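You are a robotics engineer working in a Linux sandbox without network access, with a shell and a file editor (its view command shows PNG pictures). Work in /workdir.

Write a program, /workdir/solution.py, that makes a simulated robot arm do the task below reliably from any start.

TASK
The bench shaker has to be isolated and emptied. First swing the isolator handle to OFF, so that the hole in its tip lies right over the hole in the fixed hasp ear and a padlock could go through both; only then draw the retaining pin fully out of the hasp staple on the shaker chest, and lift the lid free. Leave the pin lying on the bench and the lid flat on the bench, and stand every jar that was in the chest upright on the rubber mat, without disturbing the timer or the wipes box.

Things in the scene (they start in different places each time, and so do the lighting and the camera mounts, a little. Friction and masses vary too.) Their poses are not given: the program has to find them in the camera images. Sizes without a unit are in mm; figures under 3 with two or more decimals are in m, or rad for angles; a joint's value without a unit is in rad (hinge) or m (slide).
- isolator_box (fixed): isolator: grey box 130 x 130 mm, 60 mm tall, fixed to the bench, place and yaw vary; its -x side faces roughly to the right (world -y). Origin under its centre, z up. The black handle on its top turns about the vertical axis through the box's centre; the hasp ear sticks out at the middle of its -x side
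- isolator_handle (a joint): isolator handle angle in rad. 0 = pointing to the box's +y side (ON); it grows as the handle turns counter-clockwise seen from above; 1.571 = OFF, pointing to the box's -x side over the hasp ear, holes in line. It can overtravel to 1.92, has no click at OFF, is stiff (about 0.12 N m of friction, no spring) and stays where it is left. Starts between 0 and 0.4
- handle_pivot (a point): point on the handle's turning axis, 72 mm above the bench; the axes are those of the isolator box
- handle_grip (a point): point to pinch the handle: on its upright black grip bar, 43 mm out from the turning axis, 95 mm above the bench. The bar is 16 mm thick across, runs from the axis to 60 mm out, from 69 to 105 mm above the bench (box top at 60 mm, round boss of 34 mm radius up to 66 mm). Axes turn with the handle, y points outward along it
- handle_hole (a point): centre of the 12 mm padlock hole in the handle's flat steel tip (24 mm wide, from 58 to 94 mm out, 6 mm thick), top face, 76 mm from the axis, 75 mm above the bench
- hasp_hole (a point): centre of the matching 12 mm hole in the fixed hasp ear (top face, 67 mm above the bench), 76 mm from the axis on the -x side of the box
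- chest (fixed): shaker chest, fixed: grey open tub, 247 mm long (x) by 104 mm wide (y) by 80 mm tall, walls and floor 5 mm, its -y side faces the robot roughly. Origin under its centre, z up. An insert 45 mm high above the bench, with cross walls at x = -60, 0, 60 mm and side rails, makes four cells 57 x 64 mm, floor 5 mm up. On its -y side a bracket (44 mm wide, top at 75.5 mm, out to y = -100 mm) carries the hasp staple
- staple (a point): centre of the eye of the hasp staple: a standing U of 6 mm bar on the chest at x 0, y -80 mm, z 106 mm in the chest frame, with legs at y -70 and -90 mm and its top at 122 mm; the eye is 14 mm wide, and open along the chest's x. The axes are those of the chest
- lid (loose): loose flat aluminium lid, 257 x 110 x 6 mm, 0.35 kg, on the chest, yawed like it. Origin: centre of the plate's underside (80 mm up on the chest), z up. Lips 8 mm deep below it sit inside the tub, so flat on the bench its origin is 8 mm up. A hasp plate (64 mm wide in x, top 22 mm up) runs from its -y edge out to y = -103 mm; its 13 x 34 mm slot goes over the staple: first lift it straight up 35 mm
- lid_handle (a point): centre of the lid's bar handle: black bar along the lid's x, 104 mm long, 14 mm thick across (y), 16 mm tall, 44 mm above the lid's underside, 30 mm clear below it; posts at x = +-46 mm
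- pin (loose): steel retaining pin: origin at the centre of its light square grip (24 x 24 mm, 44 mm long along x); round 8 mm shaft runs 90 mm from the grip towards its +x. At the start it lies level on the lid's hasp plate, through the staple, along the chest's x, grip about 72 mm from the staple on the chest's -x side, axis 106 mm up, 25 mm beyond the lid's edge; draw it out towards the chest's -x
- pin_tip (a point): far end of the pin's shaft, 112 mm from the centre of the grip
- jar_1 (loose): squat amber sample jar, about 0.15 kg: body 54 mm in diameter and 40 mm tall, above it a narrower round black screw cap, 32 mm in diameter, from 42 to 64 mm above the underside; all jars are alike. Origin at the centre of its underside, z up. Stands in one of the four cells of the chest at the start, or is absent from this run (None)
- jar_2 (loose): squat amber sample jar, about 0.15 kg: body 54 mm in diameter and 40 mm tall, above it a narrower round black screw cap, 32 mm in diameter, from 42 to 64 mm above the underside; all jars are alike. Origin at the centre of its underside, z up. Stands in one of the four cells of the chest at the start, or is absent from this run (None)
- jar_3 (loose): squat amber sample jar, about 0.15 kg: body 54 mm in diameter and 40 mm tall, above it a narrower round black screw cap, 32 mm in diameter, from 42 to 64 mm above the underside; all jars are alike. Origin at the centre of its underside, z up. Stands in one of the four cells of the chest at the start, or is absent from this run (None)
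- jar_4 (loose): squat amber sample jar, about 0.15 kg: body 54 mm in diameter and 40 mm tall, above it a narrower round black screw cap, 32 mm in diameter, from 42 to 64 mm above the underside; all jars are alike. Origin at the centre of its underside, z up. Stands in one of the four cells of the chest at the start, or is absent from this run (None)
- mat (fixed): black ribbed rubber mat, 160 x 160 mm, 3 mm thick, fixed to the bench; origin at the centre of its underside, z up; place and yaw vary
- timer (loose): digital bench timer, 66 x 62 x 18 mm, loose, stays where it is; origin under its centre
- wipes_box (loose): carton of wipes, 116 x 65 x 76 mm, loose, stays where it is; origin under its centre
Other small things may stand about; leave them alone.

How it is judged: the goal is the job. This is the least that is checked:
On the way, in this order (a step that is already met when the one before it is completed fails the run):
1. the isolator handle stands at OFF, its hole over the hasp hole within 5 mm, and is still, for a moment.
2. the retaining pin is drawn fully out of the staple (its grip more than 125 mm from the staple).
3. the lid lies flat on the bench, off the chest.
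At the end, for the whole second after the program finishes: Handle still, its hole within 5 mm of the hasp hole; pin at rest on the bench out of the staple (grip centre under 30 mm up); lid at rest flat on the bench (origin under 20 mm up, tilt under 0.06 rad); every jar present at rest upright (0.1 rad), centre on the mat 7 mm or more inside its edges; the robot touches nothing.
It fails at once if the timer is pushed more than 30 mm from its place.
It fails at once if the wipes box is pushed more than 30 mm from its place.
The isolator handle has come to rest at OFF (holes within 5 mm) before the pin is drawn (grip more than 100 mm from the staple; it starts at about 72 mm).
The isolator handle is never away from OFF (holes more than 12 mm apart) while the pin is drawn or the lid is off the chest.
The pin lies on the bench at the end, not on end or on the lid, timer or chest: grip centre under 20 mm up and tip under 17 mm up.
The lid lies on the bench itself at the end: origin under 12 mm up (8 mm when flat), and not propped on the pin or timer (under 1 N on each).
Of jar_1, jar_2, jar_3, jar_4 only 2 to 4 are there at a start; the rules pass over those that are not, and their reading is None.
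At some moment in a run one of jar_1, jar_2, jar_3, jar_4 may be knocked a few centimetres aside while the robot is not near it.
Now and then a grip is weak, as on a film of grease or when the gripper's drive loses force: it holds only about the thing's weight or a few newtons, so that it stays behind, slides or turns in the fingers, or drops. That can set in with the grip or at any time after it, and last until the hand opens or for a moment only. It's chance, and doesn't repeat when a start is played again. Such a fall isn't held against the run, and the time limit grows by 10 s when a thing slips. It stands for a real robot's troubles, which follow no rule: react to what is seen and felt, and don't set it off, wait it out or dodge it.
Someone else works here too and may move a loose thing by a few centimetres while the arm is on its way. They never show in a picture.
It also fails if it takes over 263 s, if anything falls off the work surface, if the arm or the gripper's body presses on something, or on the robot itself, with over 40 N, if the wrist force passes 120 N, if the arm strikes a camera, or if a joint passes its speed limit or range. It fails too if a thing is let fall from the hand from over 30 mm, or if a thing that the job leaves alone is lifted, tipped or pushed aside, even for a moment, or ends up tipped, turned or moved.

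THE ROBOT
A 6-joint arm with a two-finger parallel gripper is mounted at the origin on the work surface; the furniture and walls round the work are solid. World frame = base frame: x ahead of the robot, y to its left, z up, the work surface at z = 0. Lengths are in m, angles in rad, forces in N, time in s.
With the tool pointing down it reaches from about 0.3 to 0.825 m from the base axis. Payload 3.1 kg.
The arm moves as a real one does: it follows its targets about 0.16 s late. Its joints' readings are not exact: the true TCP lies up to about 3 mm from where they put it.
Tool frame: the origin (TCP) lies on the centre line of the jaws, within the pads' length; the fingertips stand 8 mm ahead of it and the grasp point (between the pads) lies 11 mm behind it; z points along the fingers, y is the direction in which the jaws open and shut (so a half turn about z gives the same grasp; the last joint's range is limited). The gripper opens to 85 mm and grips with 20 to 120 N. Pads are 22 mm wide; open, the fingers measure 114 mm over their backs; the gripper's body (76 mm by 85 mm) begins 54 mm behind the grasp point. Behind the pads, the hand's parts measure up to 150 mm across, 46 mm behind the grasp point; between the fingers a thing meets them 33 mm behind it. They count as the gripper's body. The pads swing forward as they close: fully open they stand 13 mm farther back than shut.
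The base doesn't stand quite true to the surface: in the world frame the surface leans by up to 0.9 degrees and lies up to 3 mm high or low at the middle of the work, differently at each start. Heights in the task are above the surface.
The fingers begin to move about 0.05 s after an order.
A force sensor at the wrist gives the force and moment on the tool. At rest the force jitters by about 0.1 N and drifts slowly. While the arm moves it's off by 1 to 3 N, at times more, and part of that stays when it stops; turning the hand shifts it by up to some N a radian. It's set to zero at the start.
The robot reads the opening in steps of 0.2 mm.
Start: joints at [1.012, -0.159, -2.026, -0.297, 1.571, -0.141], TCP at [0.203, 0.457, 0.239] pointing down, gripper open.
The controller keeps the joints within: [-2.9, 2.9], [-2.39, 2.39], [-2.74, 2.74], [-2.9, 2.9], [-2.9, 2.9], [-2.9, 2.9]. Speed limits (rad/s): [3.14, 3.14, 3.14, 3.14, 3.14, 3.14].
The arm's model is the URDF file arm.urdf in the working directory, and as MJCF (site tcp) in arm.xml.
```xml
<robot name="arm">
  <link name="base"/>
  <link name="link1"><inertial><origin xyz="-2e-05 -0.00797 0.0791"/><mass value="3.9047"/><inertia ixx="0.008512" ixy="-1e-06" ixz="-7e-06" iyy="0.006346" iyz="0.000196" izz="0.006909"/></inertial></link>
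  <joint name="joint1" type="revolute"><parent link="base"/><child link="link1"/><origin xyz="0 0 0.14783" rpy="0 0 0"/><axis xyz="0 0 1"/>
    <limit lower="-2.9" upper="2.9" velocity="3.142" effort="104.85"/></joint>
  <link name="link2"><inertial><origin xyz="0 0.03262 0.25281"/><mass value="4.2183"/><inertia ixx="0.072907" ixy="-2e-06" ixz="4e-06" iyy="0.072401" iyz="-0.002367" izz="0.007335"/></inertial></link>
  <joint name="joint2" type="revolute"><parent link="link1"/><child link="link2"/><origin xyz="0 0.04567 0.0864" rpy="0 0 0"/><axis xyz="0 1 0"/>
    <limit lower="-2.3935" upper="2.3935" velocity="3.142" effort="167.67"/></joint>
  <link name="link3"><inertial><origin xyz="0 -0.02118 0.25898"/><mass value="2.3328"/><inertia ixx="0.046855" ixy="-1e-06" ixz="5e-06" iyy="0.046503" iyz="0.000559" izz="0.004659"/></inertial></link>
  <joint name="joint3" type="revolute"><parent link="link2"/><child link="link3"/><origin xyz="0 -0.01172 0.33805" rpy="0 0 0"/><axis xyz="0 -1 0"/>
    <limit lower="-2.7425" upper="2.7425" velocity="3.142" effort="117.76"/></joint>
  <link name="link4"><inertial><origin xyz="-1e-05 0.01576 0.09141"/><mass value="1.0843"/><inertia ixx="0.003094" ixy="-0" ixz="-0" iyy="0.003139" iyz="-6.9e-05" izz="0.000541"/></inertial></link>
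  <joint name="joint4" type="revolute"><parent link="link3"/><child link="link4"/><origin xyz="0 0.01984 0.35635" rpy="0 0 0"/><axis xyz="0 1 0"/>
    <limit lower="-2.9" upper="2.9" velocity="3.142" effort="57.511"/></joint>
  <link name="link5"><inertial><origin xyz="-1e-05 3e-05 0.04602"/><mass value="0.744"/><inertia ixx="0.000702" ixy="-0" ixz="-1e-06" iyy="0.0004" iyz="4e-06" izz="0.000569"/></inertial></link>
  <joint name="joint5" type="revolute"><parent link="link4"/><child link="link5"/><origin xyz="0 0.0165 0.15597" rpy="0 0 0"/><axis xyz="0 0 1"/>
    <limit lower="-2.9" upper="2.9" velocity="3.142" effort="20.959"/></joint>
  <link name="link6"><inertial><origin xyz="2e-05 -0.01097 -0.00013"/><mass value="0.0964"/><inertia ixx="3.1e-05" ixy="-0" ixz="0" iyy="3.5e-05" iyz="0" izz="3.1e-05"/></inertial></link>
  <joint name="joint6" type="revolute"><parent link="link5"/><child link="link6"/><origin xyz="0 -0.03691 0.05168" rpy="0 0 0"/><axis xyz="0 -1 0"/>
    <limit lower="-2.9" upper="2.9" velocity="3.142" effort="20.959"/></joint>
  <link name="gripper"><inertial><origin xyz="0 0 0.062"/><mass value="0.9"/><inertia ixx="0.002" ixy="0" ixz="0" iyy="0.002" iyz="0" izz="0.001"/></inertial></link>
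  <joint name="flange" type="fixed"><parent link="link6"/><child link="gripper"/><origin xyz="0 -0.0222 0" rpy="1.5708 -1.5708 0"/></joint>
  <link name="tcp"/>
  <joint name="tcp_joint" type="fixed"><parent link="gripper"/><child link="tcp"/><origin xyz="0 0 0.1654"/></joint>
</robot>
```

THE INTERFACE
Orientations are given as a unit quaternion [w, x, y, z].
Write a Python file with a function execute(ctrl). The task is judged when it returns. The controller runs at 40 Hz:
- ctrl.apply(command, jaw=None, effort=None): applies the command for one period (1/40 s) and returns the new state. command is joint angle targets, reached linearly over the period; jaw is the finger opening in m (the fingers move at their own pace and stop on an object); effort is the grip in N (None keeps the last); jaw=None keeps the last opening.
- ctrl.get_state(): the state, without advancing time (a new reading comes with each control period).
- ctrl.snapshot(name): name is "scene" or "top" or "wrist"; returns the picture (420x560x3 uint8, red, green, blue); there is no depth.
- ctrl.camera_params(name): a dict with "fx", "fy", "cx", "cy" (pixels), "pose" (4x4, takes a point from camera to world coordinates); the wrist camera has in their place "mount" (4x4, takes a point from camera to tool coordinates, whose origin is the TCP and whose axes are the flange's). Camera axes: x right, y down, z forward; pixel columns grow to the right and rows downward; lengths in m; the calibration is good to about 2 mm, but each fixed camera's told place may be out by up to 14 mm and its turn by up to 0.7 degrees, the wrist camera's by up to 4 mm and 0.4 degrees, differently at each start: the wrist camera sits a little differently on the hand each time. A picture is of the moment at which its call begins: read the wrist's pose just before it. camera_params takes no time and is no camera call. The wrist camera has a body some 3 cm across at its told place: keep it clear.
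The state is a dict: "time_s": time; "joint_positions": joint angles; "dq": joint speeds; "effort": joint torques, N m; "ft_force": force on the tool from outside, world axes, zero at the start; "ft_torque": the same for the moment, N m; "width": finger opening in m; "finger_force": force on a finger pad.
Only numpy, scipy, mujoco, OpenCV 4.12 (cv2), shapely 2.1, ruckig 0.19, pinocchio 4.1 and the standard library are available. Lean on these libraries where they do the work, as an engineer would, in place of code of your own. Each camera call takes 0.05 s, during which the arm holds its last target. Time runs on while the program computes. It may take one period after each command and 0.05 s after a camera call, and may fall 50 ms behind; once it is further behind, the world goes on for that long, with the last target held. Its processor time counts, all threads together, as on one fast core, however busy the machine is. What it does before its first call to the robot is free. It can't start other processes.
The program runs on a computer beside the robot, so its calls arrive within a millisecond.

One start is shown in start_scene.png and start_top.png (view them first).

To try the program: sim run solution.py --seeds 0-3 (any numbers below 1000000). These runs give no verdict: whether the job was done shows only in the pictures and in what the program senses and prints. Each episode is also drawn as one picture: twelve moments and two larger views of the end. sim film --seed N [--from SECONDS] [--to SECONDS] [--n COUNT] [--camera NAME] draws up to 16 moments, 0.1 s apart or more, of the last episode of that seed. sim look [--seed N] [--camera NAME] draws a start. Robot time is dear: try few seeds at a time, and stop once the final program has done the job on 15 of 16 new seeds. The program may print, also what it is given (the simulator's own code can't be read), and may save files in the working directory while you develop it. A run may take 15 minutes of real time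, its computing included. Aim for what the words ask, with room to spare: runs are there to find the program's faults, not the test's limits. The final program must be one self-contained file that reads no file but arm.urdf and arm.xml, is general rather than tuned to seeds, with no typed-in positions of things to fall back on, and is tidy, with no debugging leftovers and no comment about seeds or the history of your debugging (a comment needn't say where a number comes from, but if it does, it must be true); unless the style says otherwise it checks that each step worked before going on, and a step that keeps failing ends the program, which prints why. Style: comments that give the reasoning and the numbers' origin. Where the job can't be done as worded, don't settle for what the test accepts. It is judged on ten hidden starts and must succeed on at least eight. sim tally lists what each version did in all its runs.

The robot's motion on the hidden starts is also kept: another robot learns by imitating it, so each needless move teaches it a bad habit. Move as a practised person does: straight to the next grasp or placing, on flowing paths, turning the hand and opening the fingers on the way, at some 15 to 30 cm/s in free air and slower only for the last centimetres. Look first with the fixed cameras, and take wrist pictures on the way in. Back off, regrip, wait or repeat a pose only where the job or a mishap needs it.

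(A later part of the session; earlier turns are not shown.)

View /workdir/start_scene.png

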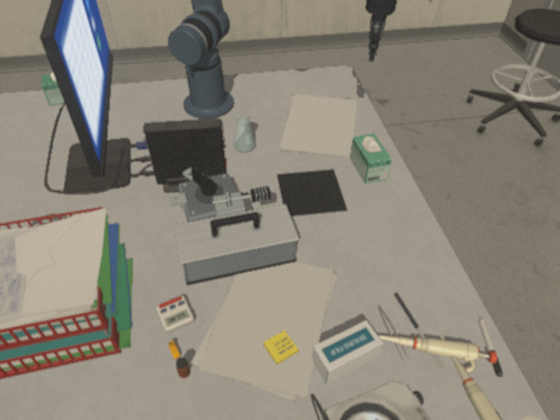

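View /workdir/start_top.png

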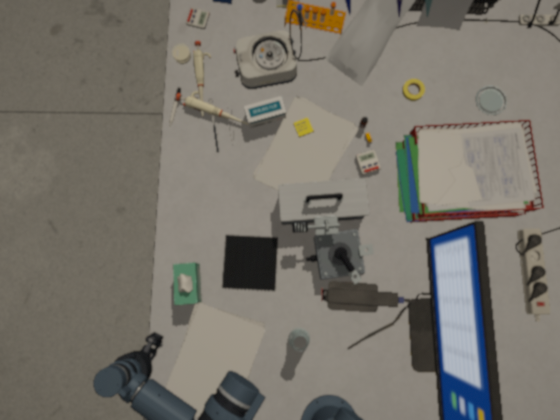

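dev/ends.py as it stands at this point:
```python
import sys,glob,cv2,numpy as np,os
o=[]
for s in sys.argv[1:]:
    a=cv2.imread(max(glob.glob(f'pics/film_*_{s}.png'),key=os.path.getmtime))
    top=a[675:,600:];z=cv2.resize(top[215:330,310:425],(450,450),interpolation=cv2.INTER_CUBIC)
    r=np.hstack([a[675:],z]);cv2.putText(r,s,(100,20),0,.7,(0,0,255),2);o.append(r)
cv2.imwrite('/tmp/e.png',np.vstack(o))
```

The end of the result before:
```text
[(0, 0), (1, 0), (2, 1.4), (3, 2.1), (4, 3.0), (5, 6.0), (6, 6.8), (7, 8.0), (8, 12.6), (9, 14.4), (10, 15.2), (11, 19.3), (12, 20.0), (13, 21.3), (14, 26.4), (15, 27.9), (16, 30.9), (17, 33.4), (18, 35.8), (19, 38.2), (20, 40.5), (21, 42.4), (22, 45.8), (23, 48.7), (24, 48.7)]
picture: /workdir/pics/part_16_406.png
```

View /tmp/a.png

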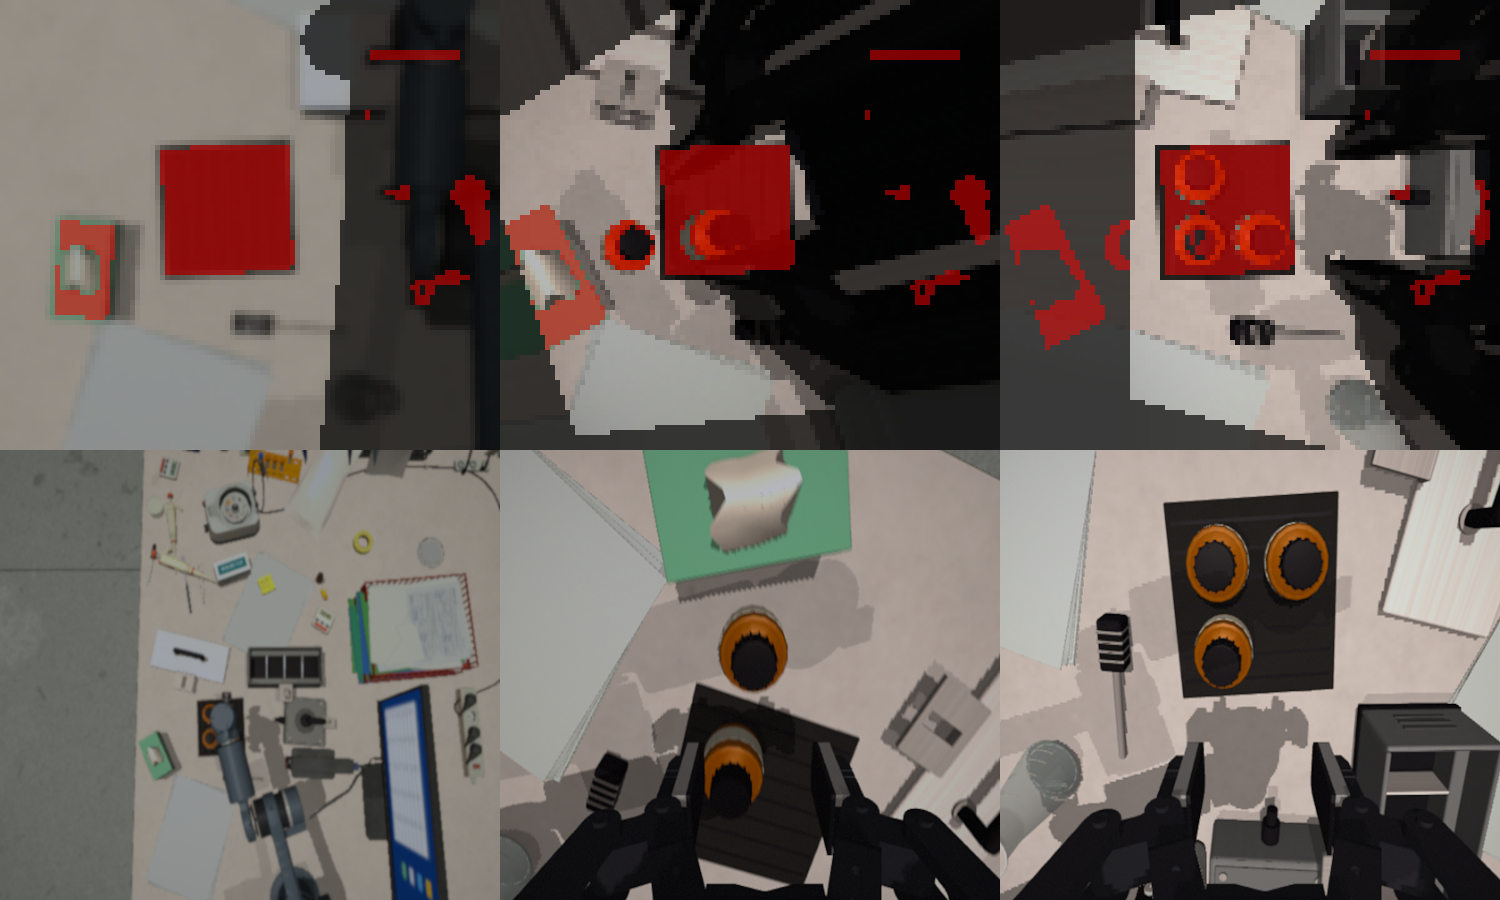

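```bash
cd /workdir && md5sum solution.py && sim run solution.py --seeds 406 && sim run solution.py --seeds 500-502 && python dev/ends.py 406 500 501 502; sim tally | tail -2
```

View /tmp/e.png

```text
0aaad7a2159fd55055411f0f4ceecec1  solution.py
seed 406: ran (42.4 s)
  peaks (forces smoothed over 0.04 s; joint_speed as a share of its limit): {'wrist_N': 26.65, 'joint_speed': 0.44}; upsets: ['jar_4 knocked at 27.1 s']
  printed:
    Done: isolator OFF, pin and lid on the bench, 3 jars on the mat.
seed 406 drawn, picture: /workdir/pics/film_61_406.png
1 run
seed 500: ran (41.75 s)
  peaks (forces smoothed over 0.04 s; joint_speed as a share of its limit): {'wrist_N': 20.67, 'joint_speed': 0.44}
  printed:
    Done: isolator OFF, pin and lid on the bench, 3 jars on the mat.
seed 501: ran (44.9 s)
  peaks (forces smoothed over 0.04 s; joint_speed as a share of its limit): {'wrist_N': 12.16, 'joint_speed': 0.45}; upsets: ['jar_3 knocked at 11.5 s']
  printed:
    Done: isolator OFF, pin and lid on the bench, 3 jars on the mat.
seed 502: ran (60.98 s)
  peaks (forces smoothed over 0.04 s; joint_speed as a share of its limit): {'wrist_N': 12.22, 'joint_speed': 0.44}; upsets: ['jar_1 knocked at 47.1 s']
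  printed:
    Done: isolator OFF, pin and lid on the bench, 4 jars on the mat.
seed 500 drawn, picture: /workdir/pics/film_64_500.png
seed 501 drawn, picture: /workdir/pics/film_64_501.png
seed 502 drawn, picture: /workdir/pics/film_64_502.png
3 run
version 28, dev/old_slots.py: 1 runs, on seeds 406; peak wrist force 17 N, highest fall 0 mm, largest shift of a thing to be left alone 78 mm
version 29, solution.py as it stands: 4 runs, on seeds 406,500-502; peak wrist force 27 N, highest fall 0 mm, largest shift of a thing to be left alone 0 mm
```

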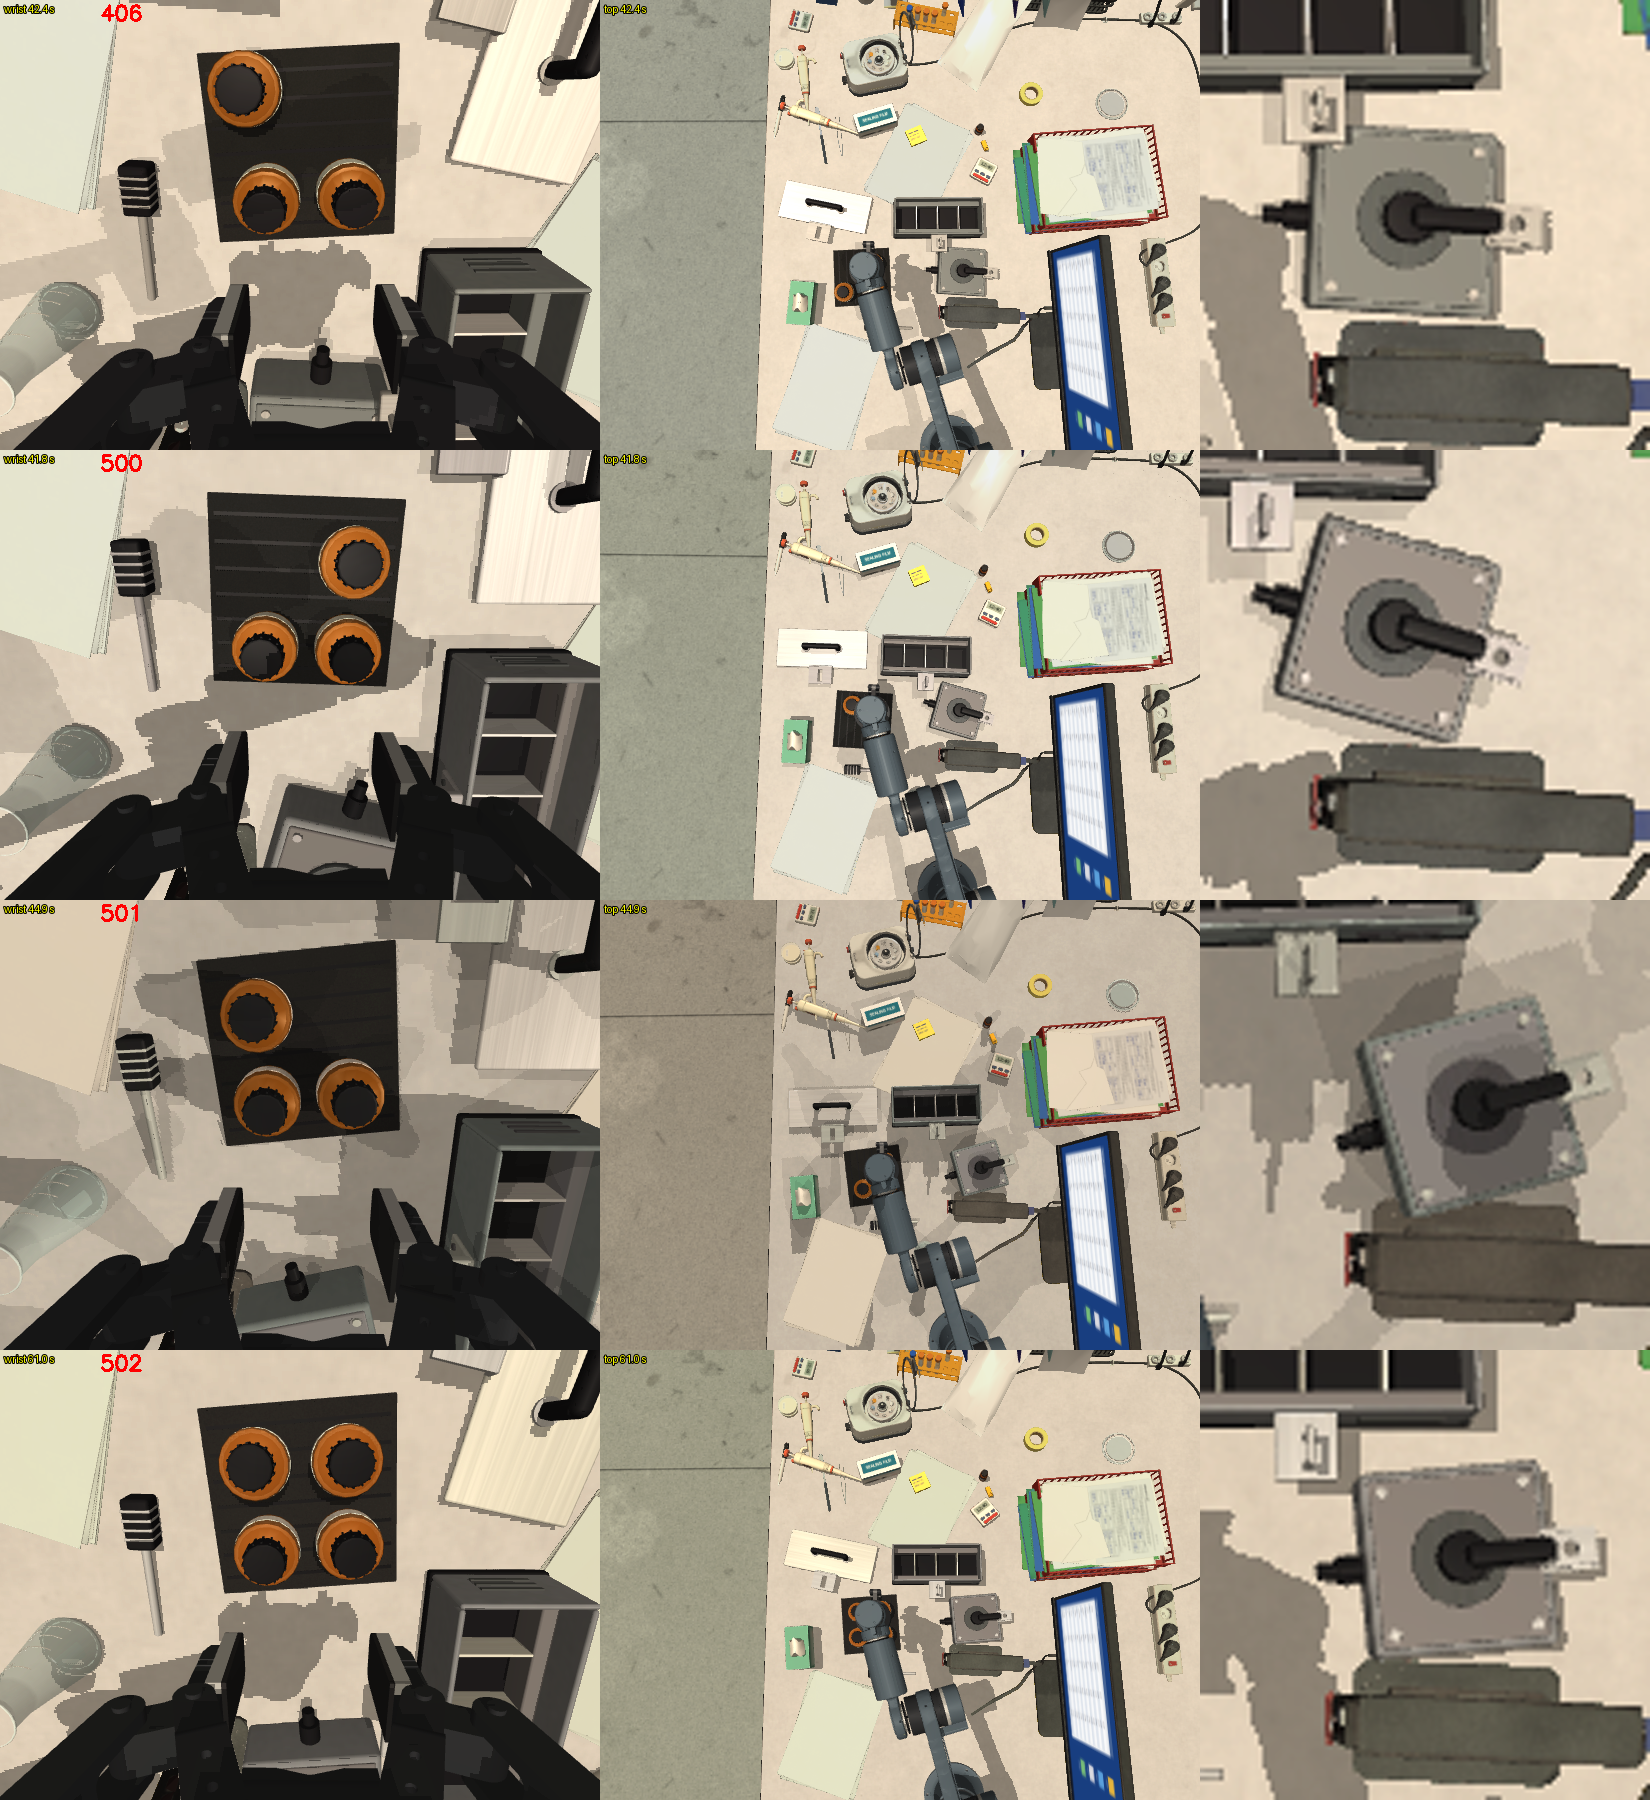

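```bash
cd /workdir && sim run solution.py --seeds 503-506 && python dev/ends.py 503 504 505 506; sim tally | tail -1
```

View /tmp/e.png

View /workdir/pics/film_64_502.png

```text
seed 503: ran (43.65 s)
  peaks (forces smoothed over 0.04 s; joint_speed as a share of its limit): {'wrist_N': 13.35, 'joint_speed': 0.46}
  printed:
    Done: isolator OFF, pin and lid on the bench, 3 jars on the mat.
seed 504: ran (43.25 s)
  peaks (forces smoothed over 0.04 s; joint_speed as a share of its limit): {'wrist_N': 15.35, 'joint_speed': 0.42}
  printed:
    Done: isolator OFF, pin and lid on the bench, 3 jars on the mat.
seed 505: ran (51.0 s, 0.05 s of it while the program computed)
  peaks (forces smoothed over 0.04 s; joint_speed as a share of its limit): {'wrist_N': 11.68, 'joint_speed': 0.44}; upsets: ['jar_4 knocked at 27.6 s']
  printed:
    Done: isolator OFF, pin and lid on the bench, 4 jars on the mat.
seed 506: ran (51.6 s, 0.05 s of it while the program computed)
  peaks (forces smoothed over 0.04 s; joint_speed as a share of its limit): {'wrist_N': 26.47, 'joint_speed': 0.42}; upsets: ['jar_4 knocked at 31.2 s']
  printed:
    Done: isolator OFF, pin and lid on the bench, 4 jars on the mat.
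seed 503 drawn, picture: /workdir/pics/film_68_503.png
seed 504 drawn, picture: /workdir/pics/film_68_504.png
seed 505 drawn, picture: /workdir/pics/film_68_505.png
seed 506 drawn, picture: /workdir/pics/film_68_506.png
4 run
version 29, solution.py as it stands: 8 runs, on seeds 406,500-506; peak wrist force 27 N, highest fall 0 mm, largest shift of a thing to be left alone 0 mm
```

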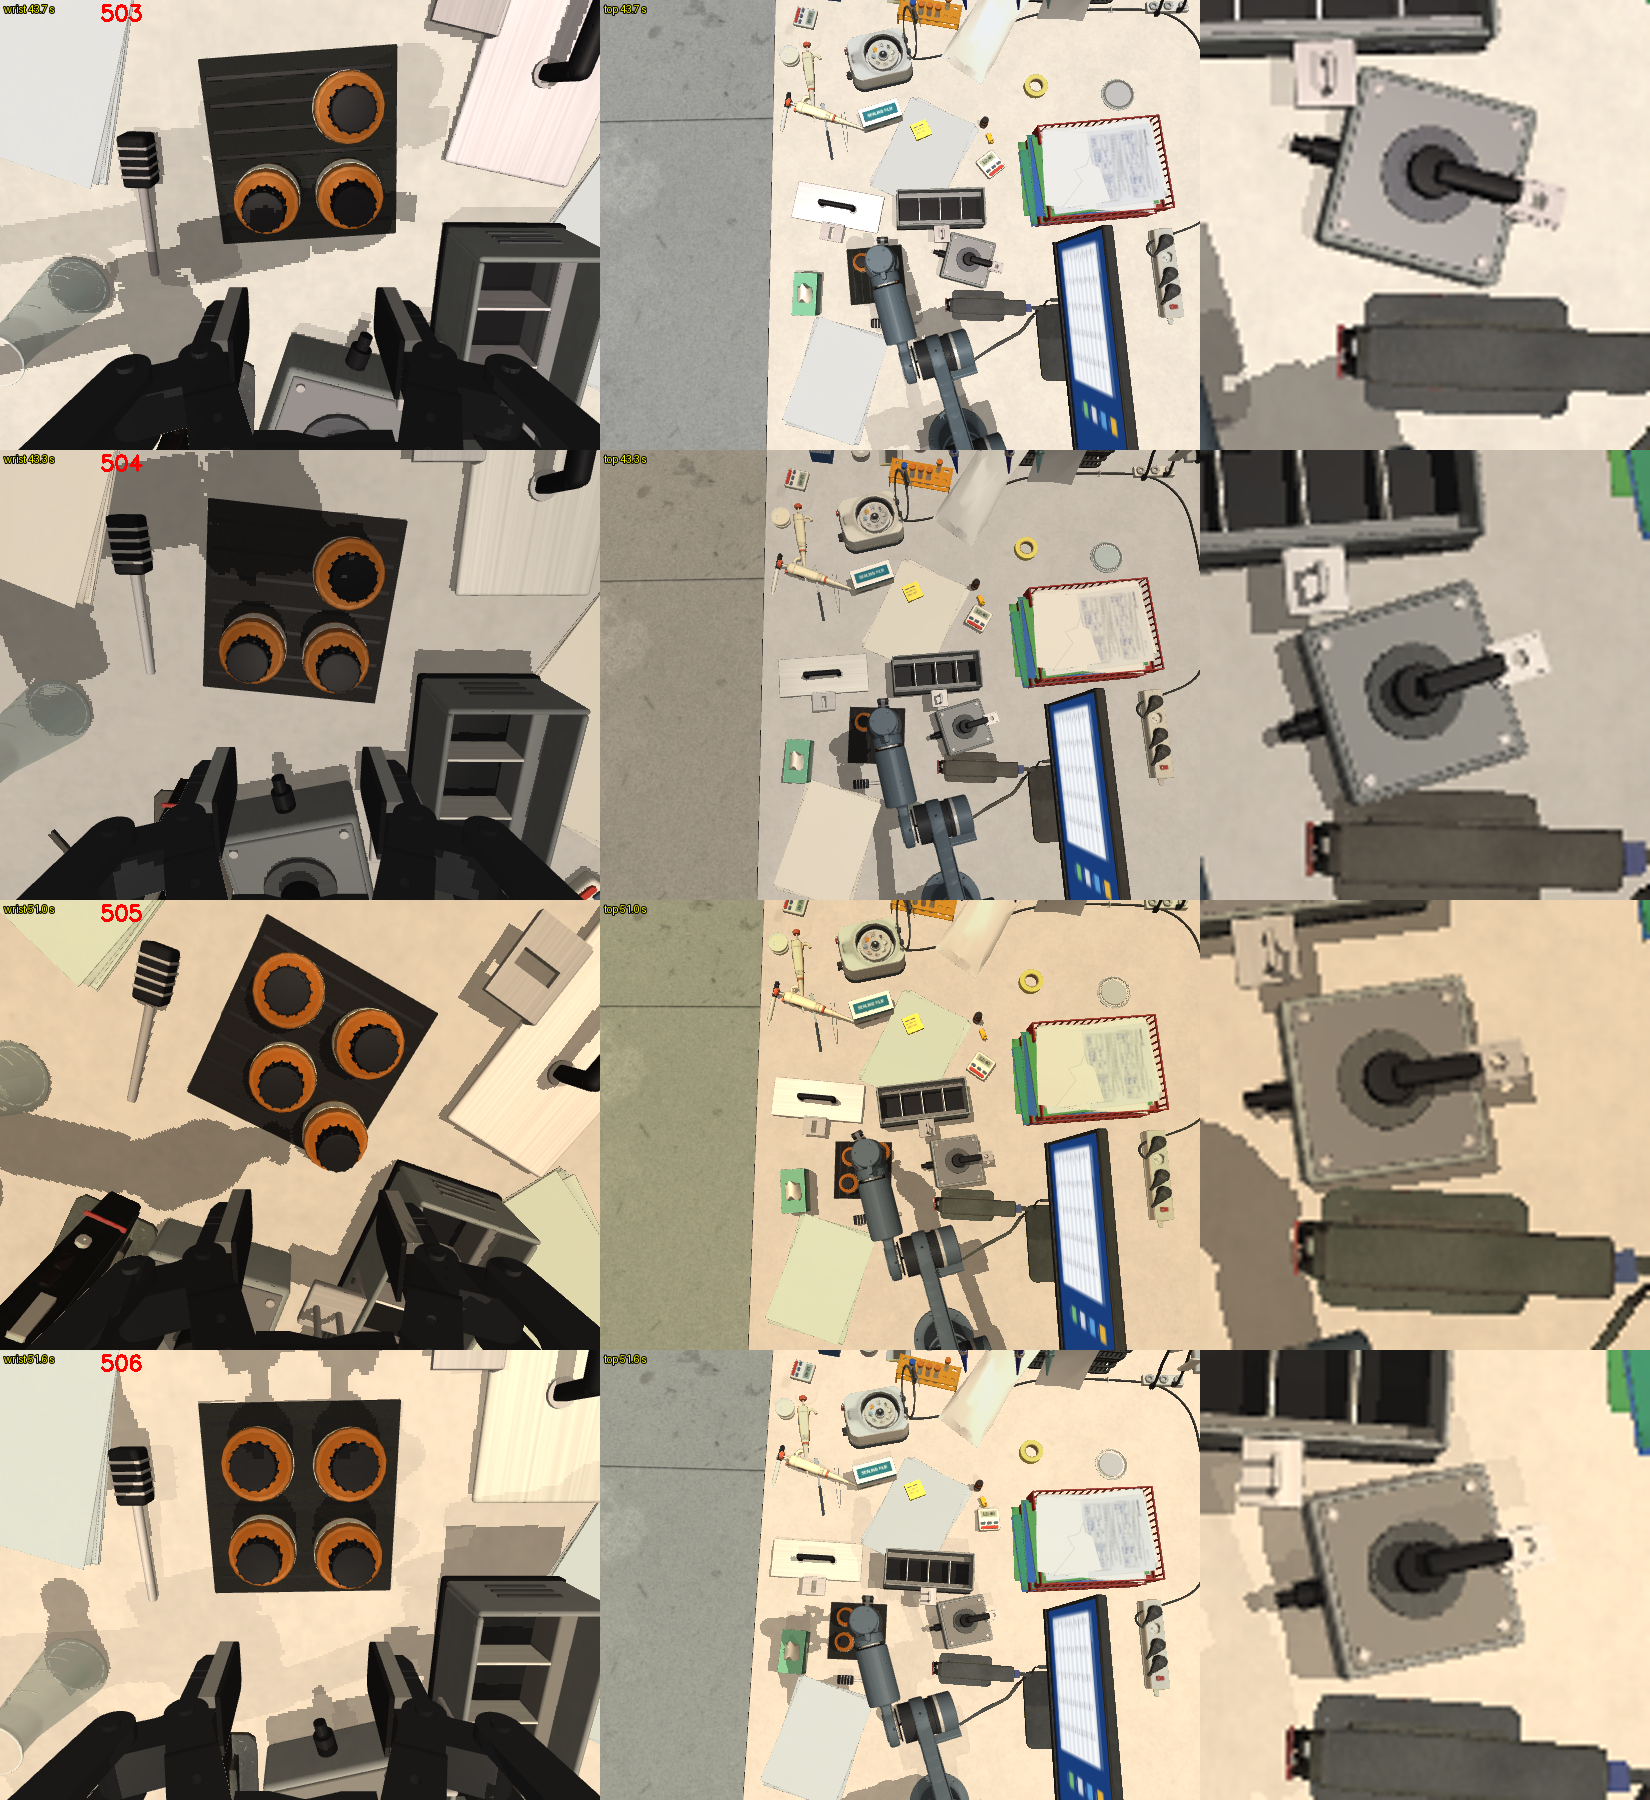

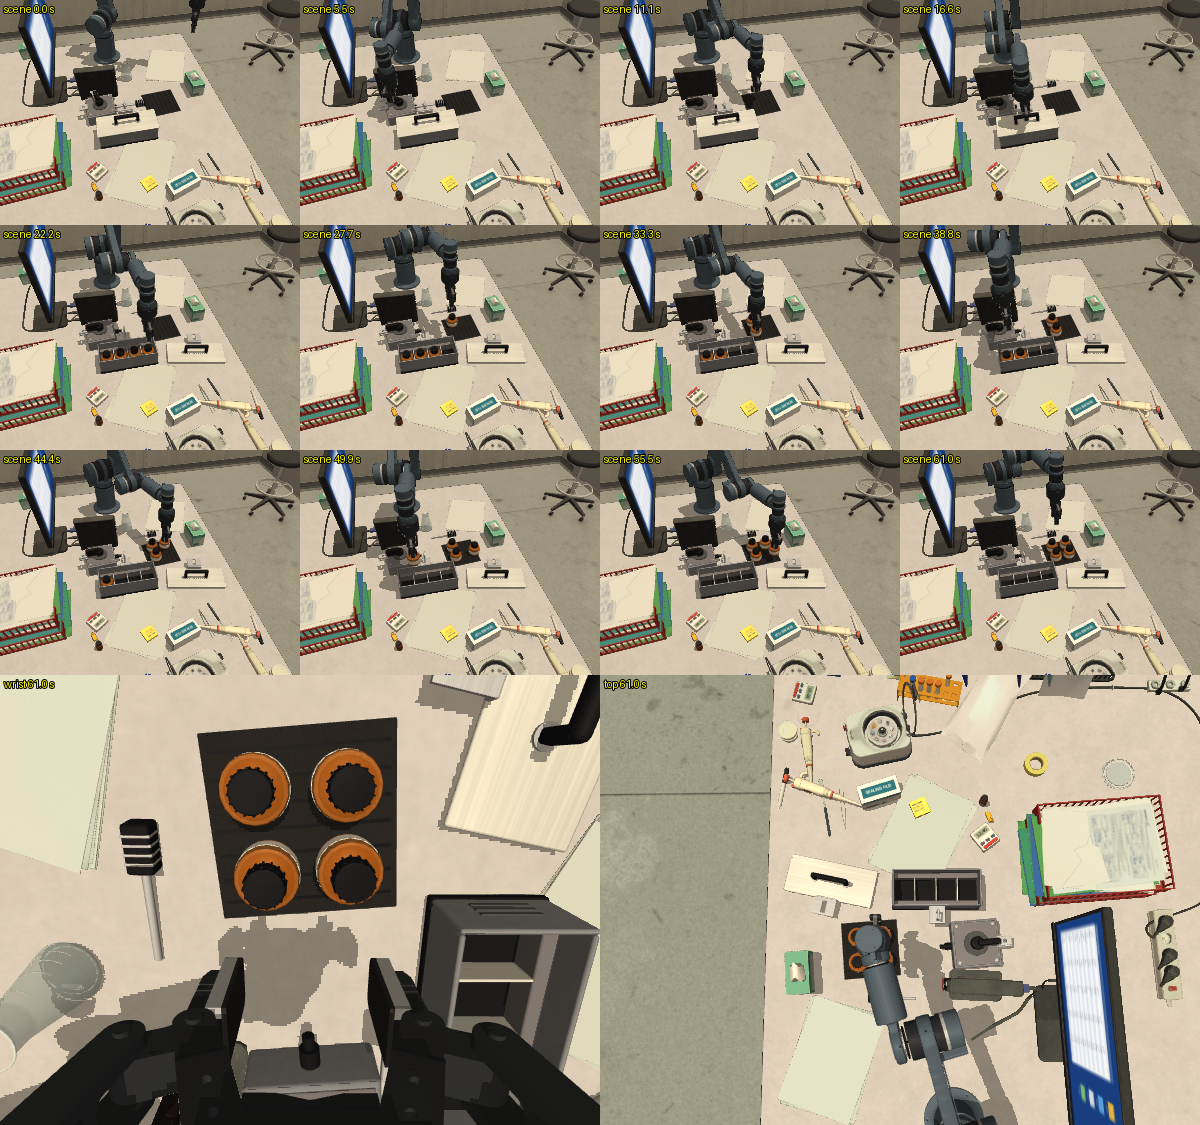

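```bash
cd /workdir && sim run solution.py --seeds 507-510 && python dev/ends.py 507 508 509 510; sim tally | tail -1
```

View /tmp/e.png

```text
seed 507: ran (40.08 s, 0.43 s of it while the program computed)
  peaks (forces smoothed over 0.04 s; joint_speed as a share of its limit): {'wrist_N': 14.26, 'joint_speed': 0.45}; upsets: ['jar_4 knocked at 13.0 s']
  printed:
    Done: isolator OFF, pin and lid on the bench, 2 jars on the mat.
seed 508: ran (44.15 s, 0.05 s of it while the program computed)
  peaks (forces smoothed over 0.04 s; joint_speed as a share of its limit): {'wrist_N': 12.56, 'joint_speed': 0.42}
  printed:
    Done: isolator OFF, pin and lid on the bench, 3 jars on the mat.
seed 509: ran (49.7 s)
  peaks (forces smoothed over 0.04 s; joint_speed as a share of its limit): {'wrist_N': 12.61, 'joint_speed': 0.44}; upsets: ['jar_2 knocked at 17.8 s']
  printed:
    Done: isolator OFF, pin and lid on the bench, 4 jars on the mat.
seed 510: ran (51.64 s, 0.52 s of it while the program computed)
  peaks (forces smoothed over 0.04 s; joint_speed as a share of its limit): {'wrist_N': 12.24, 'joint_speed': 0.43}; upsets: ['jar_4 knocked at 38.0 s']
  printed:
    Done: isolator OFF, pin and lid on the bench, 3 jars on the mat.
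seed 507 drawn, picture: /workdir/pics/film_72_507.png
seed 508 drawn, picture: /workdir/pics/film_72_508.png
seed 509 drawn, picture: /workdir/pics/film_72_509.png
seed 510 drawn, picture: /workdir/pics/film_72_510.png
4 run
version 29, solution.py as it stands: 12 runs, on seeds 406,500-510; peak wrist force 27 N, highest fall 0 mm, largest shift of a thing to be left alone 0 mm
```

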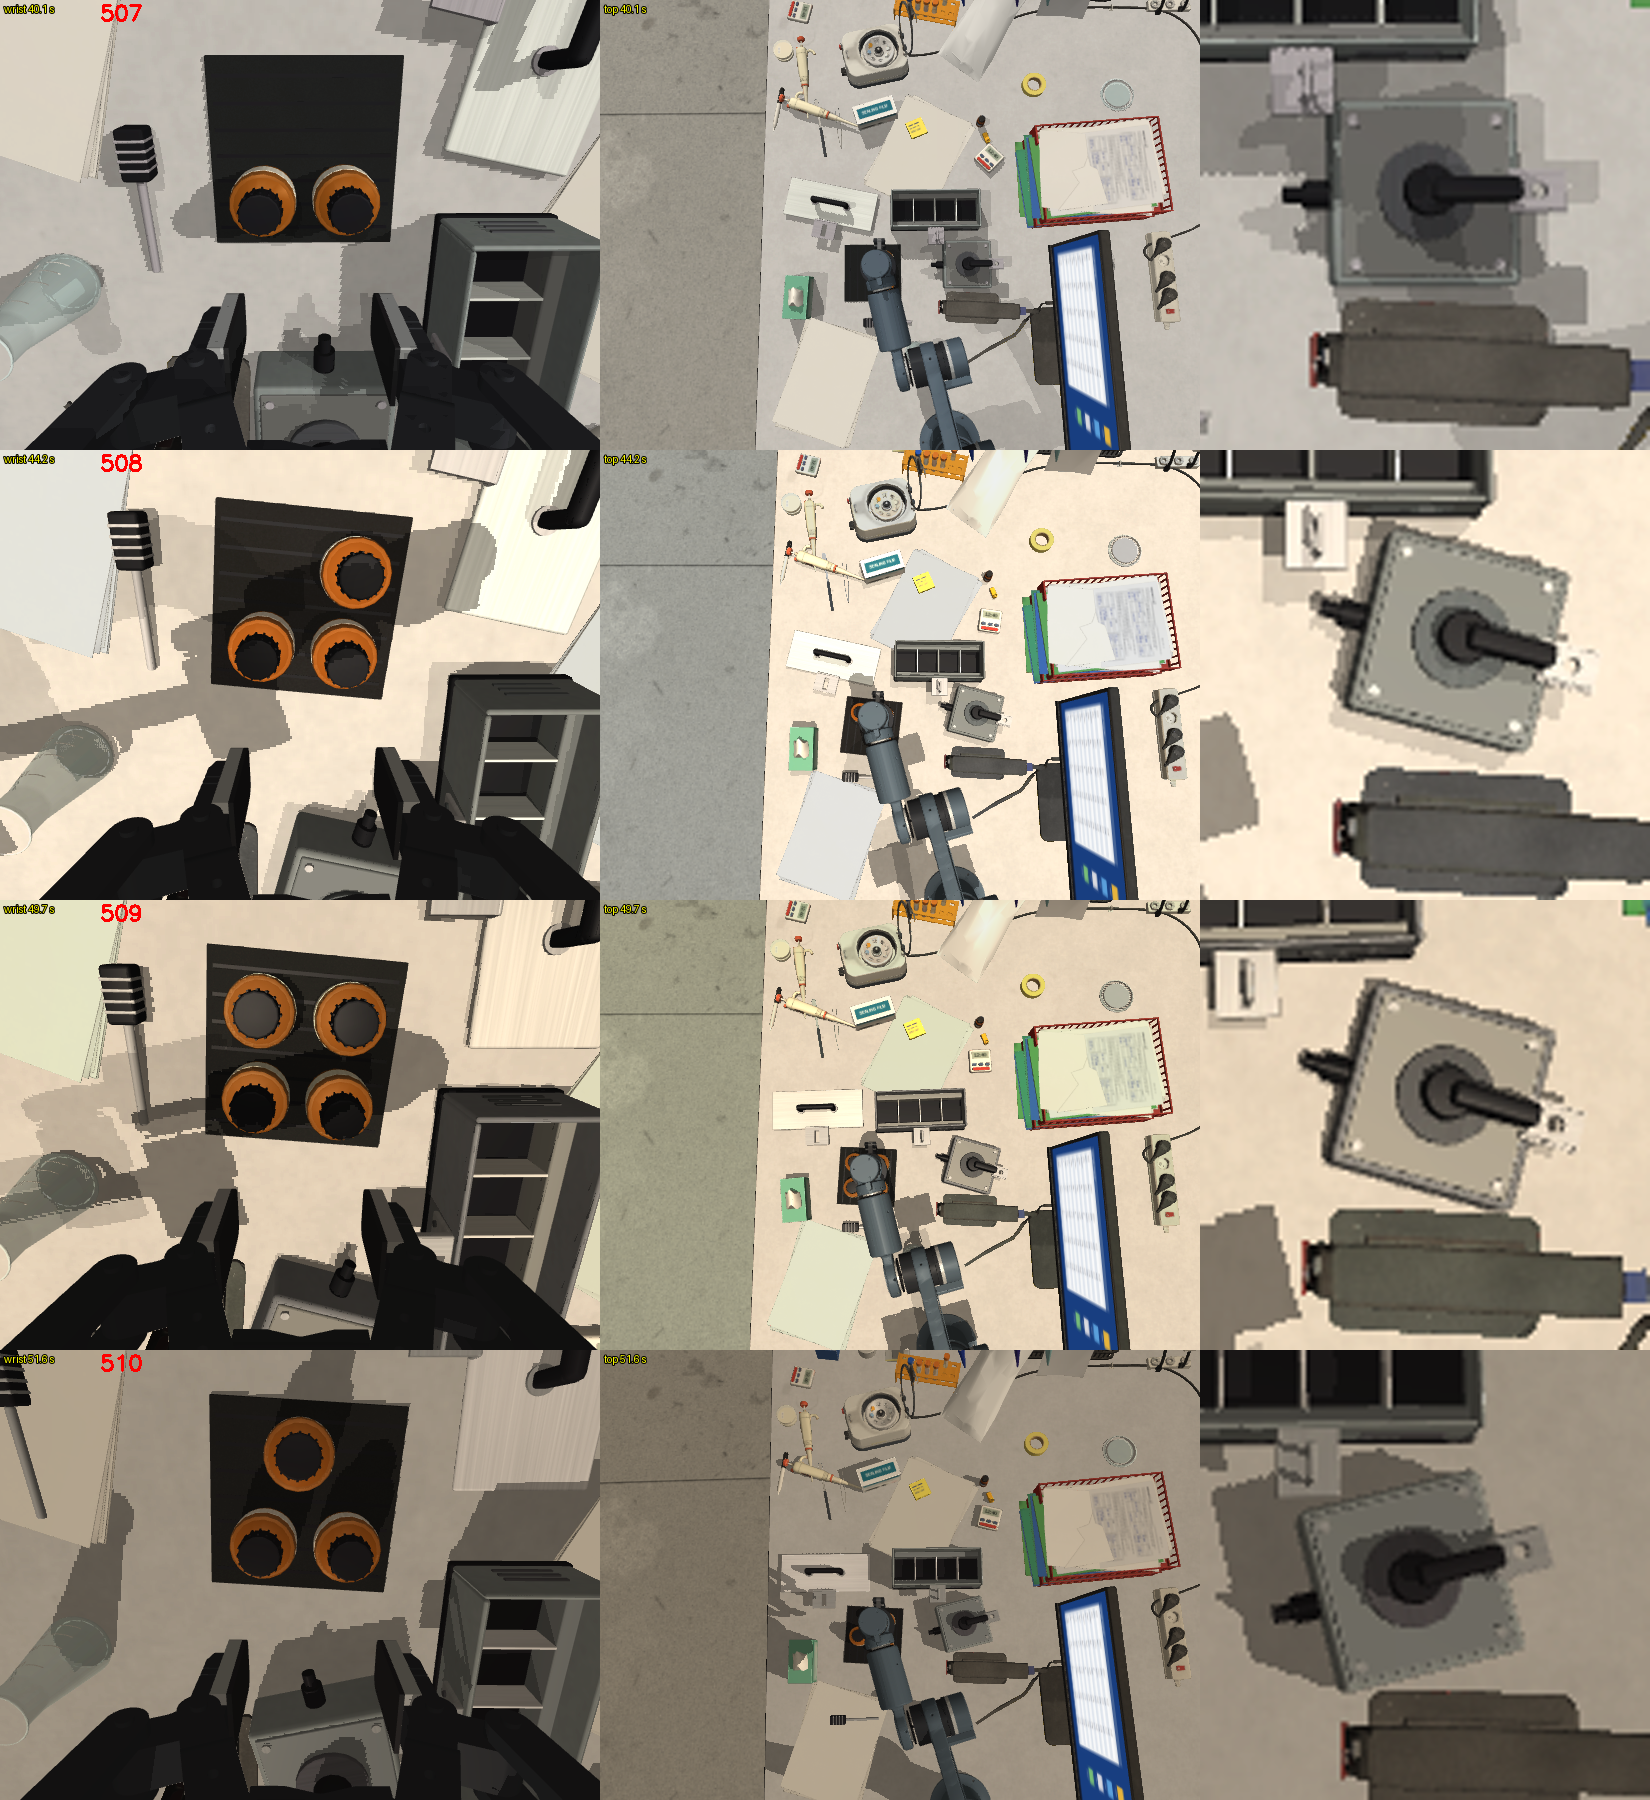

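View /workdir/pics/film_72_510.png

View /workdir/pics/film_72_507.png

```bash
cd /workdir && cat dev/t9.py; ls data/tops | head -50
```

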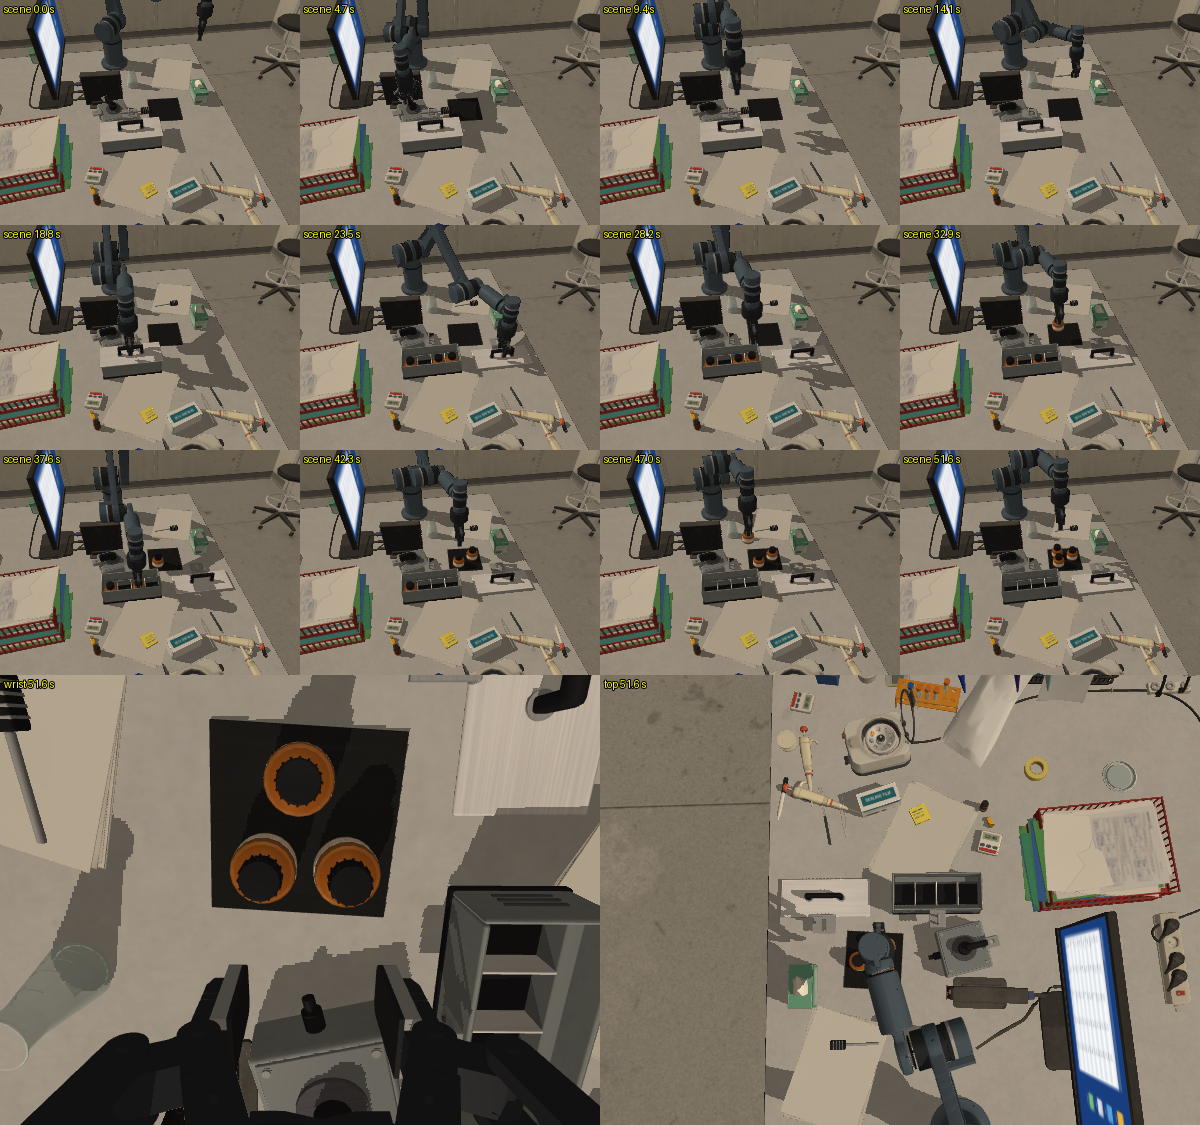

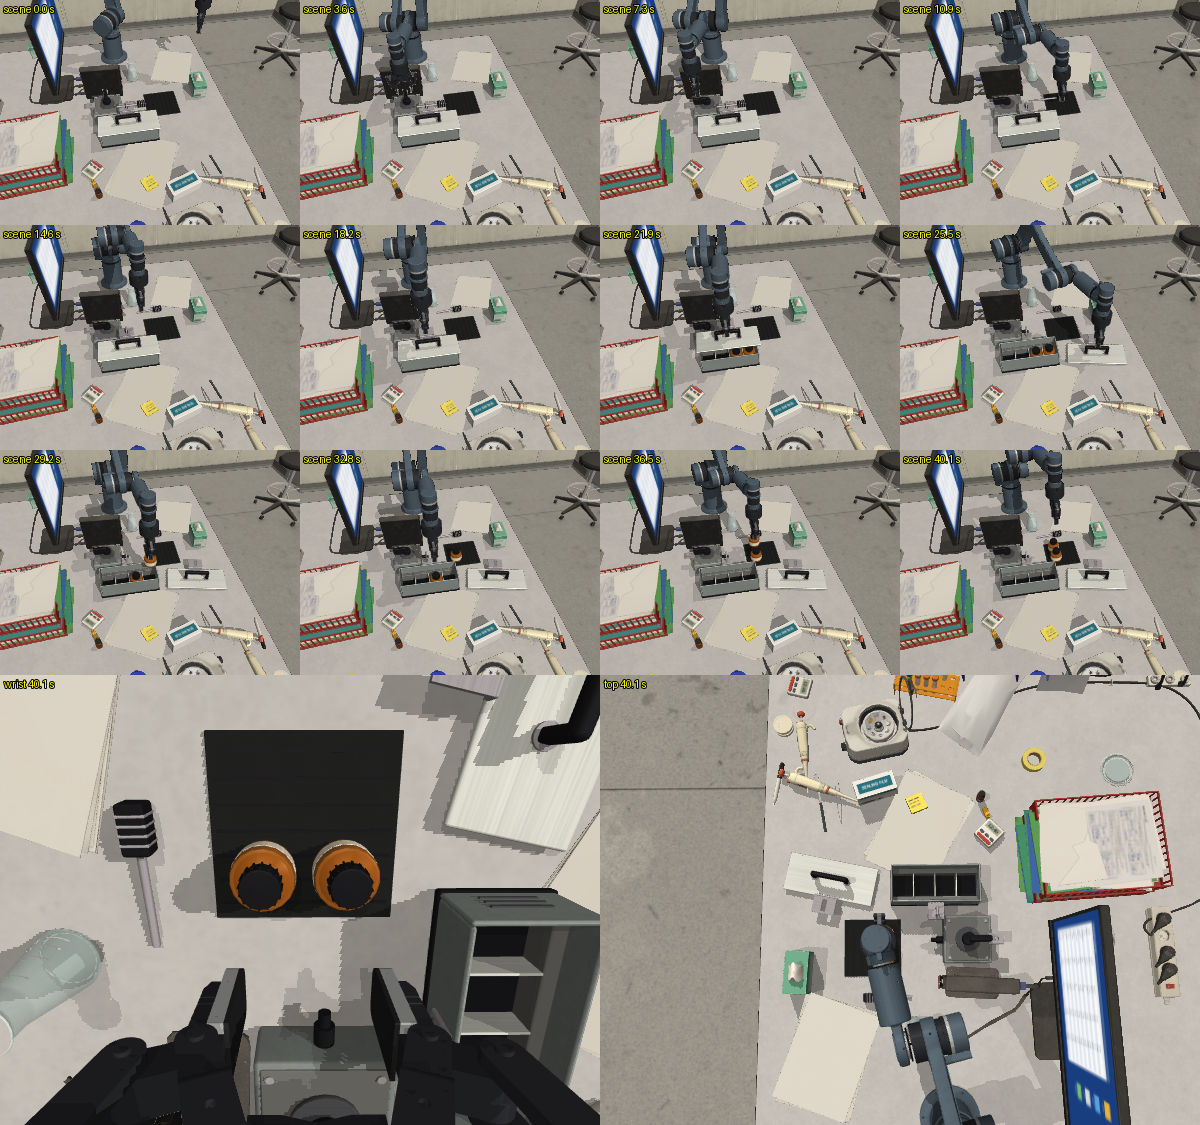

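```text
from viz import *
import sys;sys.path.insert(0,'.')
from solution import *
import types
ds=[pickle.load(open(f,'rb')) for f in sorted(glob.glob('data/start*'))];print(np.ptp([d['top'][0]['pose'] for d in ds],axis=0).max());d=ds[0];o=[]
for f in sorted(glob.glob('data/tops/*')):
    im=cv2.imread(f)[...,::-1].copy()
    j=Job(types.SimpleNamespace(get_state=lambda:d['state'],camera_params=lambda n:d[n][0],snapshot=lambda n:im));top=j.top_view()
    H=Plan(top,.08,.005).match(BOX_DRAWING,np.arange(70,131,15)*DEG,2);j.box=pose(H[0][0][:3,3],OFF)
    M=Plan(top,0,.005).match(MAT_DRAWING,np.arange(-45,45,10)*DEG,2);L=Plan(top,.125,.005).match(LID_DRAWING,np.arange(-114,-65,8)*DEG,2)
    j.mat=top.fit(MAT,M[0][0],doubt(10,0,0,10),reaches=(4,2))[0]
    lid=top.fit(LID,L[0][0]@LID_ON_CHEST,doubt(5,0,0,10),reaches=(2,2))[0];j.chest=level(lid,0)
    j.clutter.update(top,j.mat,j.chest);j.arm.goal=np.array([.55,.2,.1,yaw_of(lid)+np.pi,0,0])
    lp=j.free_place(LID_PRINT,lid,(0,-12,12,-25,25),venture=.17)
    pp=j.free_place([*PIN_PRINT,patch((-12,12),(-35,35))],j.chest@pose((-.165,-.08,0)),(0,-25,25,-50,50),flat=prints(LID_PRINT,lp)+[grown(carry(lp,LID_PRINT[0]*MM),.02)],barred=lambda xy:((xy-j.chest[:2,3])@j.chest[:2,1]>-.07))
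    print(f[-7:-4],*[np.array([x[0][1],x[1][1]]) for x in (H,M,L)],j.box[:2,3]*1e3,round(yaw_of(lid)/DEG),lp[:2,3]*1e3,pp[:2,3]*1e3,round(yaw_of(pp)/DEG))
    a=im[...,::-1].copy()
    for P in prints(LID_PRINT,lp)+prints(PIN_PRINT,pp): cv2.polylines(a,[cv2.convexHull((top.project(P)*16).astype('i4'))],True,(0,0,255),1,cv2.LINE_AA,4)
    o.append(a[120:370,140:390])
grid(o,8)
100.png
101.png
102.png
103.png
104.png
105.png
106.png
107.png
108.png
109.png
110.png
111.png
112.png
113.png
114.png
115.png
116.png
117.png
118.png
119.png
120.png
121.png
122.png
123.png
124.png
125.png
126.png
127.png
128.png
129.png
130.png
131.png
132.png
133.png
134.png
135.png
136.png
137.png
138.png
139.png
```

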